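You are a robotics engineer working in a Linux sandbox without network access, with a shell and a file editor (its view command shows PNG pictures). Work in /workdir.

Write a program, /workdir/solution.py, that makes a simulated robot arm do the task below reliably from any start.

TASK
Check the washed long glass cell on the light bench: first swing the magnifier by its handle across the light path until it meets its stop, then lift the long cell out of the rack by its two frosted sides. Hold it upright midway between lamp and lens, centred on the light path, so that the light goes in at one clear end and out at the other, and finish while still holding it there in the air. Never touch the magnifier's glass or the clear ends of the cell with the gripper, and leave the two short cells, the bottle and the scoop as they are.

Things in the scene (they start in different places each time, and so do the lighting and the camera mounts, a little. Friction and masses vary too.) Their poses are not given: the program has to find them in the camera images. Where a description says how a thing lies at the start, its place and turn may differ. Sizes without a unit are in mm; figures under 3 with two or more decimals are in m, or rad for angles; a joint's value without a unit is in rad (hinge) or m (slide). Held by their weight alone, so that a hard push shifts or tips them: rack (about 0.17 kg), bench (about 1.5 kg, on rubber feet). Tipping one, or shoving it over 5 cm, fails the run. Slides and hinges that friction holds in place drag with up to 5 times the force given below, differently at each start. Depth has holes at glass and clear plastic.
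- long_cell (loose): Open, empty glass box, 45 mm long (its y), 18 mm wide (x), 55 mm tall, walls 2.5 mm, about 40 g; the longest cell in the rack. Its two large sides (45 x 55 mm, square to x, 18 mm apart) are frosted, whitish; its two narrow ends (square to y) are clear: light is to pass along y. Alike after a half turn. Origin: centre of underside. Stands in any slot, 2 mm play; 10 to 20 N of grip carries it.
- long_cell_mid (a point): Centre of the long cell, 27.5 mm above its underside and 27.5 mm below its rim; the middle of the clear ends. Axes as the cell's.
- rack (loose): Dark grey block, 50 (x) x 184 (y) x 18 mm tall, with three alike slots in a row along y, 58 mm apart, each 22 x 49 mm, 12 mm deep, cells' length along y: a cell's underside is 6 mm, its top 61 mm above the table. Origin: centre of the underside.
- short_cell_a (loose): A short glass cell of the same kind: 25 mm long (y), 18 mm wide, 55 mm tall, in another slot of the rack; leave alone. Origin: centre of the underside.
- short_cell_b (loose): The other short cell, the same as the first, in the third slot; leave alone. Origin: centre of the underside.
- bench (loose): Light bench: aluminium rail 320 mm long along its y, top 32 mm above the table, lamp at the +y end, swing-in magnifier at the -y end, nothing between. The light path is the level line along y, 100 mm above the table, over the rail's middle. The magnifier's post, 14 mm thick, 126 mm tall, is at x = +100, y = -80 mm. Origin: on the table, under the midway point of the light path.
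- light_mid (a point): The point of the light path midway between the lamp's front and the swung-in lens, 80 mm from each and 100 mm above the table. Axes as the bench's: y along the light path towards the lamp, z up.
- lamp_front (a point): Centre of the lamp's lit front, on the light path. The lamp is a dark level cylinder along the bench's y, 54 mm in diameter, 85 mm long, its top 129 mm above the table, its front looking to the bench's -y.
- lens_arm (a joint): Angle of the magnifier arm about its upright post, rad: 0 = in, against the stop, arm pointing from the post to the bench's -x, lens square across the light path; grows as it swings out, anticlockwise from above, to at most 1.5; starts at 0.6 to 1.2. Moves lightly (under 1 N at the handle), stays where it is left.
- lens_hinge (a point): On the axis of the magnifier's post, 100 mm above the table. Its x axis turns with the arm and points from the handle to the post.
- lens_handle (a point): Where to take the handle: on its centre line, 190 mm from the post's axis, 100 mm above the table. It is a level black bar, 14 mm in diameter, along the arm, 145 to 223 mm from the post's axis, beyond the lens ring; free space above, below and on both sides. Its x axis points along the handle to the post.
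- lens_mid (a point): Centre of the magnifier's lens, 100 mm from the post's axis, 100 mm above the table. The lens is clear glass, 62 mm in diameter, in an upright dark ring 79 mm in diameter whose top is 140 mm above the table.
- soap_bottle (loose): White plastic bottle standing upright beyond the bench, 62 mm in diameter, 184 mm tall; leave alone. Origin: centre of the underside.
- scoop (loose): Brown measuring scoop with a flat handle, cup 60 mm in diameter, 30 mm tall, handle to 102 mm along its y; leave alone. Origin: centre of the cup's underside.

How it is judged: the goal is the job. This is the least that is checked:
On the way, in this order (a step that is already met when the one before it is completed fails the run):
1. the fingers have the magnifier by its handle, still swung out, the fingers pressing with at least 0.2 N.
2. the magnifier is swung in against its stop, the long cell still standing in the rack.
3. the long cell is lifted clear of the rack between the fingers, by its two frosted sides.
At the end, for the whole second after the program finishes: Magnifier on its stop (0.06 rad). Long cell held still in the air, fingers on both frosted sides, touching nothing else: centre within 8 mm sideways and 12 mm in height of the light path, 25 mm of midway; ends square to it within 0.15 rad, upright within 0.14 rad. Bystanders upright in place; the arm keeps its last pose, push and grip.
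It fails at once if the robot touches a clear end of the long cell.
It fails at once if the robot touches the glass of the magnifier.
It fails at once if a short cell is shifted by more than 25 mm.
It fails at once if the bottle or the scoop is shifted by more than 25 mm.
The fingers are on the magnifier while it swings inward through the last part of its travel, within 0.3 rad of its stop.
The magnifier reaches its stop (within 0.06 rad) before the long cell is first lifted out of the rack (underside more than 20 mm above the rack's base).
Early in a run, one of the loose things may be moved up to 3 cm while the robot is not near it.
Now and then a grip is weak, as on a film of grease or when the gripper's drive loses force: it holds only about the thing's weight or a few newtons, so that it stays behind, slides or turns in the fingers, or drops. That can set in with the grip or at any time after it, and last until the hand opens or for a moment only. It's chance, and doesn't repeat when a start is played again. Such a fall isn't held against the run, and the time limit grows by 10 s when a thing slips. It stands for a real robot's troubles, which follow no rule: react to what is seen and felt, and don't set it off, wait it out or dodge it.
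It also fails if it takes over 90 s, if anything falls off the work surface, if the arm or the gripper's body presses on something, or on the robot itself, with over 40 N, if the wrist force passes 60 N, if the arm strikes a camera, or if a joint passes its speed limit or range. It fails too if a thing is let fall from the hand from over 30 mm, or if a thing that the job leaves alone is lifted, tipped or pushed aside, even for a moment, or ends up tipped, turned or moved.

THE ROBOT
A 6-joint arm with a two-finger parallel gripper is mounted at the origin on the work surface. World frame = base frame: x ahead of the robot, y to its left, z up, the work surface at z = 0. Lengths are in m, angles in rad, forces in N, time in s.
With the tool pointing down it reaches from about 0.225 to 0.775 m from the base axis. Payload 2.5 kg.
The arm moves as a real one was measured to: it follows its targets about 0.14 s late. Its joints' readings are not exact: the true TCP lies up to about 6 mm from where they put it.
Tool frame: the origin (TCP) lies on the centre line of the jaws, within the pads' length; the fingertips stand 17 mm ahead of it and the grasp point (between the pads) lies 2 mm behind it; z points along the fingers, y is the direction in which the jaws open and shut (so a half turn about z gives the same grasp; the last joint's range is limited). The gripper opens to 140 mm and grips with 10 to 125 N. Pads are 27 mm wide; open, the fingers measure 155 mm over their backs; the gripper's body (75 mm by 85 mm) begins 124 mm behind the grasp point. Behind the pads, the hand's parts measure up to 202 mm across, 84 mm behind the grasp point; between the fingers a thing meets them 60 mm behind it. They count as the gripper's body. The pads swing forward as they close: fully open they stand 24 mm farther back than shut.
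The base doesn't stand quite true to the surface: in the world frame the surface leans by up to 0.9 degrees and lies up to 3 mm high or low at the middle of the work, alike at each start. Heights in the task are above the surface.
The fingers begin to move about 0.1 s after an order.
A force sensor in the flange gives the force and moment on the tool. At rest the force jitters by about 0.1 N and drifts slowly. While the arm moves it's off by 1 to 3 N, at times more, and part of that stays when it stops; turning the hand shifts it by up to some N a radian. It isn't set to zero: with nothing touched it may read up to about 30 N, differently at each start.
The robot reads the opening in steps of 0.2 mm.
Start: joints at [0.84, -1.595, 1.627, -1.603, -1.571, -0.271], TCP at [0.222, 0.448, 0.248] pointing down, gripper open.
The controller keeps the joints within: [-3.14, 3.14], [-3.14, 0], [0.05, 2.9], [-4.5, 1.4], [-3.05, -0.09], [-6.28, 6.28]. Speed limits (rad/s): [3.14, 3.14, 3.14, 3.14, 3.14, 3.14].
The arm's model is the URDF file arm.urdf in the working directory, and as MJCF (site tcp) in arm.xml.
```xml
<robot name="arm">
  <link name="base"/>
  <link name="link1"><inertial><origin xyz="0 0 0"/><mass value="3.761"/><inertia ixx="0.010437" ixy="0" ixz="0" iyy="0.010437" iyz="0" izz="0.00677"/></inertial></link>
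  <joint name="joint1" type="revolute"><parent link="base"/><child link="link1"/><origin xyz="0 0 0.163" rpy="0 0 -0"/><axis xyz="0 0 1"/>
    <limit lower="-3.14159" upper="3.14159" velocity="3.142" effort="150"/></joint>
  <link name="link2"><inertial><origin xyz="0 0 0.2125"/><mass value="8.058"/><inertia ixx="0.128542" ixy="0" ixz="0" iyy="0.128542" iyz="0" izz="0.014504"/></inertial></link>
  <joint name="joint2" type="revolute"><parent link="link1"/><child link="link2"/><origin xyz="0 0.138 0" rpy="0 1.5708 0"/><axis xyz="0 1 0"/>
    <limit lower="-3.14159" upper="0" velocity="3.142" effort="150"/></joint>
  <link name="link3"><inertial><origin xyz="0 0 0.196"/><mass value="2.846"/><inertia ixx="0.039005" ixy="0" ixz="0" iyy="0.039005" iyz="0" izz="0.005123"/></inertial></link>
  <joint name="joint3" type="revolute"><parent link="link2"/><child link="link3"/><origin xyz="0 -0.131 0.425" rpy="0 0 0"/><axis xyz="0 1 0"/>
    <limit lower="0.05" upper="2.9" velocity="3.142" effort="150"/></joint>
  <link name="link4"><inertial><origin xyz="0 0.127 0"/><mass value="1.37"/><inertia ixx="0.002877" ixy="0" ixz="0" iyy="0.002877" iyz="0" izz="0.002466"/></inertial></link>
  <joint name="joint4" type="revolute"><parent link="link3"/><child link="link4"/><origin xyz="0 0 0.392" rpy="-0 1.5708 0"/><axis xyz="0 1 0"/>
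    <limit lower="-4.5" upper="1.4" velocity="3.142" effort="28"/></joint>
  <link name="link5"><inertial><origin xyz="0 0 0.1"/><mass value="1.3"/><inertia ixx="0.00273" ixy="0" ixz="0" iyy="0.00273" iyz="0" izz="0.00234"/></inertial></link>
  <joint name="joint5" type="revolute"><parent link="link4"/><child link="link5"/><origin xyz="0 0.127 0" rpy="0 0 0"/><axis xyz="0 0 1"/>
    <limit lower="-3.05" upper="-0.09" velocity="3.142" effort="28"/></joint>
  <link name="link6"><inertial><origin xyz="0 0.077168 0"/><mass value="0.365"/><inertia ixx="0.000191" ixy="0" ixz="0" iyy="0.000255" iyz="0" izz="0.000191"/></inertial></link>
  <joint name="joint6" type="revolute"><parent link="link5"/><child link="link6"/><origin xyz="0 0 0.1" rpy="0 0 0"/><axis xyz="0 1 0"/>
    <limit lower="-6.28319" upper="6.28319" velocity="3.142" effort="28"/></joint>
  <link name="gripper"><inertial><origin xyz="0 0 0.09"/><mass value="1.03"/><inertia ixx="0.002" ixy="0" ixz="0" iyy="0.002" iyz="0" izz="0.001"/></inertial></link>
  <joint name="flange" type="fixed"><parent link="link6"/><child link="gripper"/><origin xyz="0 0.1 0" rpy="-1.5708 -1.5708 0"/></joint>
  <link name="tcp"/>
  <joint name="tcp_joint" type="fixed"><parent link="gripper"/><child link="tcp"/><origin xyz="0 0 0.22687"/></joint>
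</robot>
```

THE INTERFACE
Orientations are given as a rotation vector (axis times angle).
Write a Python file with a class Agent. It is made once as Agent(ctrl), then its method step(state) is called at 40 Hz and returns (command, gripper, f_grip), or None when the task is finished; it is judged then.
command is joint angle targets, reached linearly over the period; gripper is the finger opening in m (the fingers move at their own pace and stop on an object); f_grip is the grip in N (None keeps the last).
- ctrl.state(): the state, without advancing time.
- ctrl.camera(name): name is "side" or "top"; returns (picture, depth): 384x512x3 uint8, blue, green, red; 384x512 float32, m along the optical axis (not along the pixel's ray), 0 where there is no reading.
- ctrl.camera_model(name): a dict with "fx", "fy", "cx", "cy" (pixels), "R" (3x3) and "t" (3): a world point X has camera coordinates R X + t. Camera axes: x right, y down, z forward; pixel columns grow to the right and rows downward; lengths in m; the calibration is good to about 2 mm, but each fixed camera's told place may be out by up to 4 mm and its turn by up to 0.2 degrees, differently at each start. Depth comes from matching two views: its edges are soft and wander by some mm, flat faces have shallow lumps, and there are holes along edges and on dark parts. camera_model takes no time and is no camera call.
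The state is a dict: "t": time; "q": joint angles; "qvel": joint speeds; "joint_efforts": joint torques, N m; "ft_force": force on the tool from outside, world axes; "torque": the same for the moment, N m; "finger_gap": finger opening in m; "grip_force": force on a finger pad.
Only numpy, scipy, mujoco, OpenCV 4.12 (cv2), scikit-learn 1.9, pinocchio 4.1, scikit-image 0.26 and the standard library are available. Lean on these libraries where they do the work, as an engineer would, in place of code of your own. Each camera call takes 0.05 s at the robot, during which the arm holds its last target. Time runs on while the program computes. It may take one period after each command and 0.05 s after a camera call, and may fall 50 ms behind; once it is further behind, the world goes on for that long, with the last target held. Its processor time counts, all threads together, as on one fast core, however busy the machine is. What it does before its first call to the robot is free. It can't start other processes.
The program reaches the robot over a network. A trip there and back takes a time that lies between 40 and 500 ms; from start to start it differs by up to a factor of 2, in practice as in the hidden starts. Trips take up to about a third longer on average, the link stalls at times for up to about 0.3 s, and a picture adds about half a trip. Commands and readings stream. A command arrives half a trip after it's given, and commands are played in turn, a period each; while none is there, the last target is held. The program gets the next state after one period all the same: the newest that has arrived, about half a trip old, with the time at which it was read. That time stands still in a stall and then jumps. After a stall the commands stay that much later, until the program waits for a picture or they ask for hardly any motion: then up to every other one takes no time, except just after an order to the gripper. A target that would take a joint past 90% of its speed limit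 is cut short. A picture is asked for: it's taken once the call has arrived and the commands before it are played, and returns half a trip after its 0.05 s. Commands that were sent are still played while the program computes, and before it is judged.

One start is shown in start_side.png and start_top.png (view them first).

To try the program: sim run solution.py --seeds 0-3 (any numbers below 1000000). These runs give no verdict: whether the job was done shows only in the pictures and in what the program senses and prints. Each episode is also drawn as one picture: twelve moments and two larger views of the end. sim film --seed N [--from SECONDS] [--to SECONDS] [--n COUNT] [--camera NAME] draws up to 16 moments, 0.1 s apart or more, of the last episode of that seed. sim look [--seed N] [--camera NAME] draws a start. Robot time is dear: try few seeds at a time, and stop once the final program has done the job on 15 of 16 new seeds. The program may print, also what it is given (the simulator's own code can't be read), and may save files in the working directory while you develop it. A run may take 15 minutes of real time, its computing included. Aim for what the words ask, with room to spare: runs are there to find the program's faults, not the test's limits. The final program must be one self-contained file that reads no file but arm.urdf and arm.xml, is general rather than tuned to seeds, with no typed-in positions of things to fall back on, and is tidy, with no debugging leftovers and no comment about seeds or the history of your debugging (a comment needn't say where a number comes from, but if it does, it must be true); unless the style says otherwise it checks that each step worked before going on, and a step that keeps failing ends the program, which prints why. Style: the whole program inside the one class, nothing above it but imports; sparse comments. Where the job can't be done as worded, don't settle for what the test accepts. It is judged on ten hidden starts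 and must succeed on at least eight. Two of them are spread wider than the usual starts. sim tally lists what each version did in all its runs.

View /workdir/start_side.png

View /workdir/start_top.png

```bash
cd /workdir; ls -la; cat arm.xml; sim --help; nproc; python -V
```

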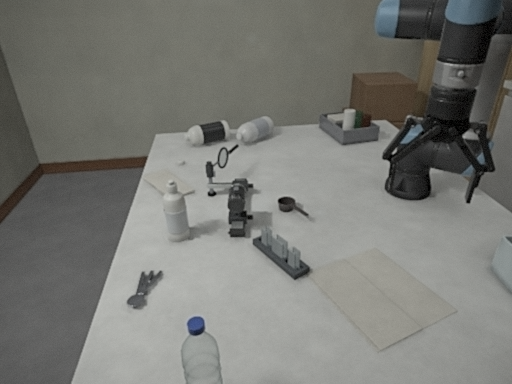

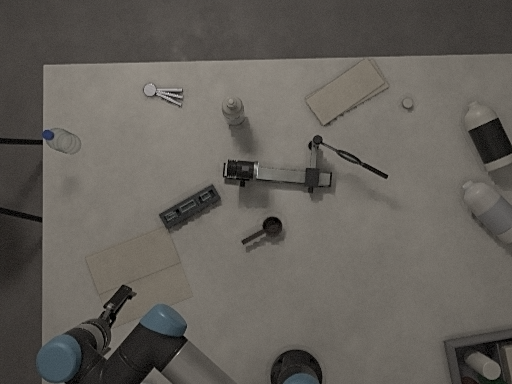

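```text
total 516
drwxr-xr-x  3 agent agent   4096 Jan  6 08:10 .
drwxr-xr-x 23 root  root    4096 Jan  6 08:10 ..
-rw-r--r--  1 agent agent   2854 Jan  1  1970 arm.urdf
-rw-r--r--  1 agent agent   1910 Jan  1  1970 arm.xml
drwxr-xr-x  2 agent agent   4096 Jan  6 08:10 pics
-rw-r--r--  1 agent agent 246918 Jan  1  1970 start_side.png
-rw-r--r--  1 agent agent 255289 Jan  1  1970 start_top.png
<mujoco model="arm">
  <compiler angle="radian" eulerseq="XYZ"/>
  <worldbody>
    <body name="link1" pos="0 0 0.163" euler="0 0 -0">
      <joint name="joint1" axis="0 0 1" range="-3.14159 3.14159" armature="2.92"/>
      <inertial pos="0 0 0" mass="3.761" fullinertia="0.010437 0.010437 0.00677 0 0 0"/>
      <body name="link2" pos="0 0.138 0" euler="0 1.5708 0">
        <joint name="joint2" axis="0 1 0" range="-3.14159 0" armature="2.93"/>
        <inertial pos="0 0 0.2125" mass="8.058" fullinertia="0.128542 0.128542 0.014504 0 0 0"/>
        <body name="link3" pos="0 -0.131 0.425" euler="0 0 0">
          <joint name="joint3" axis="0 1 0" range="0.05 2.9" armature="2.59"/>
          <inertial pos="0 0 0.196" mass="2.846" fullinertia="0.039005 0.039005 0.005123 0 0 0"/>
          <body name="link4" pos="0 0 0.392" euler="-0 1.5708 0">
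            <joint name="joint4" axis="0 1 0" range="-4.5 1.4" armature="0.304"/>
            <inertial pos="0 0.127 0" mass="1.37" fullinertia="0.002877 0.002877 0.002466 0 0 0"/>
            <body name="link5" pos="0 0.127 0" euler="0 0 0">
              <joint name="joint5" axis="0 0 1" range="-3.05 -0.09" armature="0.299"/>
              <inertial pos="0 0 0.1" mass="1.3" fullinertia="0.00273 0.00273 0.00234 0 0 0"/>
              <body name="link6" pos="0 0 0.1" euler="0 0 0">
                <joint name="joint6" axis="0 1 0" range="-6.28319 6.28319" armature="0.292"/>
                <inertial pos="0 0.077168 0" mass="0.365" fullinertia="0.000191 0.000255 0.000191 0 0 0"/>
                <body name="gripper" pos="0 0.1 0" euler="-1.5708 -1.5708 0">
                  <inertial pos="0 0 0.090" mass="1.03" diaginertia="0.002 0.002 0.001"/>
                  <site name="tcp" pos="0 0 0.22687"/>
                </body>
              </body>
            </body>
          </body>
        </body>
      </body>
    </body>
  </worldbody>
</mujoco>usage: sim [-h] {run,look,film,tally} ...

positional arguments:
  {run,look,film,tally}

options:
  -h, --help            show this help message and exit
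4
Python 3.13.15
```

```bash
cd /workdir; sim run --help; sim look --help; sim film --help; ls pics; sim look --seed 1; ls pics
```

```text
usage: sim run [-h] [--seeds SEEDS] [--film] program

positional arguments:
  program

options:
  -h, --help     show this help message and exit
  --seeds SEEDS
  --film
usage: sim look [-h] [--seed SEED] [--camera CAMERA]

options:
  -h, --help       show this help message and exit
  --seed SEED
  --camera CAMERA
usage: sim film [-h] [--seed SEED] [--from START] [--to STOP] [--n N]
                [--camera CAMERA]

options:
  -h, --help       show this help message and exit
  --seed SEED
  --from START
  --to STOP
  --n N
  --camera CAMERA
picture: /workdir/pics/look_1.png
look_1.png
```

```bash
cd /workdir; mkdir -p data; cat > cap.py <<'E'
import numpy as np, pickle, os, glob
class Agent:
    def __init__(s, ctrl):
        s.c=ctrl
    def step(s, st):
        d={'st':st}
        for n in ('top','side'):
            d[n]=[]
            for i in range(4):
                d[n].append(s.c.camera(n)); print(n,s.c.state()['t'])
            d[n+'_m']=s.c.camera_model(n)
        k=len(glob.glob('/workdir/data/c*.pkl'))
        pickle.dump(d,open('/workdir/data/c%d_%d.pkl'%(k,int(abs(d['top_m']['t'][0])*1e6)),'wb'))
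        print(k,st,d['top_m'],d['side_m'])
        return None
E
time sim run cap.py --seeds 0-5; ls data pics
```

View /workdir/pics/look_1.png

```text
seed 0: ran (3.94 s)
  peaks (forces smoothed over 0.04 s; joint_speed as a share of its limit): {'wrist_N': 0.03, 'joint_speed': 0.0}
  printed:
    top 0.2417
    top 0.5667
    top 0.9
    top 1.2333
    side 1.5583
    side 1.8917
    side 2.225
    side 2.55
    2 {'t': 0.0, 'q': array([ 0.8397  , -1.5945  ,  1.6272  , -1.6035  , -1.5708  , -0.271308]), 'qvel': array([ 0.00165938, -0.00106433, -0.00352228, -0.00128427, -0.00334969,
           -0.00017377]), 'joint_efforts': array([ 1.65680912e-02, -2.32031299e+01, -2.36597114e+01, -2.61255878e+00,
           -1.71120516e-02,  2.86539152e-03]), 'ft_force': array([  4.75646286,   8.81875743, -14.75080331]), 'torque': array([ 0.20855763, -0.27067877, -0.09405761]), 'grip_force': 0.0, 'finger_gap': 0.13992} {'fx': 500.7649232170714, 'fy': 500.7649232170714, 'cx': 258.4401340386444, 'cy': 187.23530591852017, 'R': array([[-0.00592418, -0.99991538, -0.01158161],
           [-0.99747087,  0.00672925, -0.07075719],
           [ 0.07082914,  0.01113314, -0.99742633]]), 't': array([0.07599556, 0.56699216, 1.47010507])} {'fx': 373.59774228683045, 'fy': 373.59774228683045, 'cx': 254.0887546480082, 'cy': 193.92150383861377, 'R': array([[-0.99791563,  0.06257399,  0.01577598],
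           [ 0.01615981,  0.47898918, -0.87767205],
           [-0.06247596, -0.87558772, -0.47900198]]), 't': array([0.55868651, 0.03135882, 1.28548069])}
seed 1: ran (4.32 s)
  peaks (forces smoothed over 0.04 s; joint_speed as a share of its limit): {'wrist_N': 0.03, 'joint_speed': 0.0}
  printed:
    top 0.2667
    top 0.6417
    top 1.0167
    top 1.4
    side 1.775
    side 2.1583
    side 2.5333
    side 2.9083
    0 {'t': 0.0, 'q': array([ 0.8397  , -1.5945  ,  1.6272  , -1.6035  , -1.5708  , -0.271296]), 'qvel': array([-8.39599013e-04,  6.97274615e-04, -2.98929521e-03,  6.93267367e-05,
            3.60417690e-03,  2.97936102e-03]), 'joint_efforts': array([ 1.81211893e-02, -2.32125214e+01, -2.36561667e+01, -2.61149517e+00,
           -9.19780938e-03,  6.67005710e-03]), 'ft_force': array([ 1.22397683, -8.63759045, -3.80991085]), 'torque': array([-0.08696874,  0.03976416, -0.11042755]), 'grip_force': 0.0, 'finger_gap': 0.13992} {'fx': 500.7649232170714, 'fy': 500.7649232170714, 'cx': 258.4401340386444, 'cy': 187.23530591852017, 'R': array([[-0.02020302, -0.99968386, -0.01496711],
           [-0.9967171 ,  0.02131248, -0.0781076 ],
           [ 0.0784019 ,  0.01333996, -0.99683258]]), 't': array([0.097234  , 0.56346038, 1.48931936])} {'fx': 373.59774228683045, 'fy': 373.59774228683045, 'cx': 254.0887546480082, 'cy': 193.92150383861377, 'R': array([[-0.99602116,  0.08658012, -0.02111212],
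           [ 0.0605915 ,  0.48420621, -0.87285338],
           [-0.06534913, -0.87065965, -0.48752565]]), 't': array([ 5.53611356e-01, -4.65600922e-06,  1.30688341e+00])}
seed 2: ran (3.6 s)
  peaks (forces smoothed over 0.04 s; joint_speed as a share of its limit): {'wrist_N': 0.03, 'joint_speed': 0.0}
  printed:
    top 0.2083
    top 0.5
    top 0.7833
    top 1.0667
    side 1.35
    side 1.6417
    side 1.9333
    side 2.2167
    1 {'t': 0.0, 'q': array([ 0.8397  , -1.5945  ,  1.6272  , -1.6035  , -1.5708  , -0.271296]), 'qvel': array([-0.00129024, -0.00155895,  0.00239462,  0.00152357,  0.00185316,
           -0.00283096]), 'joint_efforts': array([ 1.65938199e-02, -2.32188346e+01, -2.36599913e+01, -2.61270155e+00,
           -1.64621862e-02, -5.15840621e-03]), 'ft_force': array([ -0.35851764,  -3.10202023, -12.72005943]), 'torque': array([ 0.12662097,  0.1641429 , -0.04289118]), 'grip_force': 0.0, 'finger_gap': 0.13992} {'fx': 500.7649232170714, 'fy': 500.7649232170714, 'cx': 258.4401340386444, 'cy': 187.23530591852017, 'R': array([[ 0.0149073 , -0.9998551 ,  0.00821926],
           [-0.9970814 , -0.0154805 , -0.07475987],
           [ 0.07487628, -0.00708081, -0.99716769]]), 't': array([0.06377659, 0.57107202, 1.49546078])} {'fx': 373.59774228683045, 'fy': 373.59774228683045, 'cx': 254.0887546480082, 'cy': 193.92150383861377, 'R': array([[-0.99866611,  0.0515189 ,  0.00343601],
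           [ 0.02258763,  0.49575101, -0.86817091],
           [-0.04643062, -0.86693526, -0.49625342]]), 't': array([0.57307212, 0.02607808, 1.30896979])}
seed 3: ran (4.65 s)
  peaks (forces smoothed over 0.04 s; joint_speed as a share of its limit): {'wrist_N': 0.03, 'joint_speed': 0.0}
  printed:
    top 0.2917
    top 0.7167
    top 1.1333
    top 1.5667
    side 1.975
    side 2.4
    side 2.8167
    side 3.225
    3 {'t': 0.0, 'q': array([ 0.8397  , -1.5945  ,  1.6272  , -1.6035  , -1.5708  , -0.271296]), 'qvel': array([-0.00188537,  0.00186581,  0.00049207,  0.00224292, -0.0010504 ,
           -0.00198233]), 'joint_efforts': array([ 1.05994933e-02, -2.32294412e+01, -2.36616048e+01, -2.60466653e+00,
           -1.30825315e-02, -1.02646667e-03]), 'ft_force': array([4.23255436, 0.14367066, 0.709129  ]), 'torque': array([ 0.00255993, -0.05729544, -0.02359375]), 'grip_force': 0.0, 'finger_gap': 0.13992} {'fx': 500.7649232170714, 'fy': 500.7649232170714, 'cx': 258.4401340386444, 'cy': 187.23530591852017, 'R': array([[ 0.02336158, -0.99951692, -0.02049787],
           [-0.99843787, -0.02228561, -0.05123651],
           [ 0.05075495,  0.02166282, -0.99847617]]), 't': array([0.08670666, 0.54910694, 1.50691278])} {'fx': 373.59774228683045, 'fy': 373.59774228683045, 'cx': 254.0887546480082, 'cy': 193.92150383861377, 'R': array([[-0.99803566,  0.06224583,  0.00709032],
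           [ 0.02220574,  0.45730986, -0.88903015],
           [-0.05858089, -0.88712635, -0.45779376]]), 't': array([0.54289242, 0.04845301, 1.30022163])}
seed 4: ran (4.07 s)
  peaks (forces smoothed over 0.04 s; joint_speed as a share of its limit): {'wrist_N': 0.03, 'joint_speed': 0.0}
  printed:
    top 0.2583
    top 0.5917
    top 0.9417
    top 1.2917
    side 1.6333
    side 1.9833
    side 2.325
    side 2.6667
    4 {'t': 0.0, 'q': array([ 0.8397  , -1.5945  ,  1.6272  , -1.6035  , -1.5708  , -0.271296]), 'qvel': array([-0.00054265,  0.00091597, -0.00093128, -0.00139333, -0.00200442,
            0.00068583]), 'joint_efforts': array([ 1.53447992e-02, -2.32243915e+01, -2.36616368e+01, -2.60986139e+00,
           -2.28672217e-02, -3.91858823e-03]), 'ft_force': array([-10.71610842,  -1.04245011,  -3.15743868]), 'torque': array([ 0.00544928,  0.33007627, -0.11959768]), 'grip_force': 0.0, 'finger_gap': 0.13992} {'fx': 500.7649232170714, 'fy': 500.7649232170714, 'cx': 258.4401340386444, 'cy': 187.23530591852017, 'R': array([[ 0.01341317, -0.99960628, -0.02464476],
           [-0.99659144, -0.0113582 , -0.08170978],
           [ 0.08139769,  0.02565675, -0.99635142]]), 't': array([0.08424654, 0.57187498, 1.49079912])} {'fx': 373.59774228683045, 'fy': 373.59774228683045, 'cx': 254.0887546480082, 'cy': 193.92150383861377, 'R': array([[-0.99420361,  0.10740062,  0.00492773],
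           [ 0.04868634,  0.49060579, -0.87002046],
           [-0.09585831, -0.86473757, -0.49299099]]), 't': array([0.53126685, 0.02339556, 1.30885415])}
seed 5: ran (4.83 s)
  peaks (forces smoothed over 0.04 s; joint_speed as a share of its limit): {'wrist_N': 0.03, 'joint_speed': 0.0}
  printed:
    top 0.3083
    top 0.7583
    top 1.2083
    top 1.6417
    side 2.075
    side 2.525
    side 2.9583
    side 3.4083
    5 {'t': 0.0, 'q': array([ 0.8397  , -1.5945  ,  1.6272  , -1.6035  , -1.5708  , -0.271308]), 'qvel': array([ 0.00083426,  0.00387409, -0.00166519, -0.00300565,  0.00077725,
           -0.00023059]), 'joint_efforts': array([ 1.60532208e-02, -2.32375178e+01, -2.36688104e+01, -2.60656038e+00,
           -2.47894565e-02,  3.33494167e-03]), 'ft_force': array([  1.88358624, -10.32370836,  -2.0672096 ]), 'torque': array([-0.62378298, -0.20082056,  0.42917618]), 'grip_force': 0.0, 'finger_gap': 0.13992} {'fx': 500.7649232170714, 'fy': 500.7649232170714, 'cx': 258.4401340386444, 'cy': 187.23530591852017, 'R': array([[-1.48746397e-02, -9.99889132e-01,  6.84200001e-04],
           [-9.97679901e-01,  1.47963030e-02, -6.64521288e-02],
           [ 6.64346377e-02, -1.67106406e-03, -9.97789380e-01]]), 't': array([0.0836643 , 0.55464229, 1.48808598])} {'fx': 373.59774228683045, 'fy': 373.59774228683045, 'cx': 254.0887546480082, 'cy': 193.92150383861377, 'R': array([[-0.99671056,  0.07727188, -0.02443581],
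           [ 0.05808127,  0.47078651, -0.88033325],
           [-0.05652096, -0.87885671, -0.47372594]]), 't': array([0.5508715 , 0.02724446, 1.29957829])}
6 run
data:
c0_97234.pkl
c1_63776.pkl
c2_75995.pkl
c3_86706.pkl
c4_84246.pkl
c5_83664.pkl

pics:
look_1.png

real	0m11.328s
user	0m0.024s
sys	0m0.008s
```

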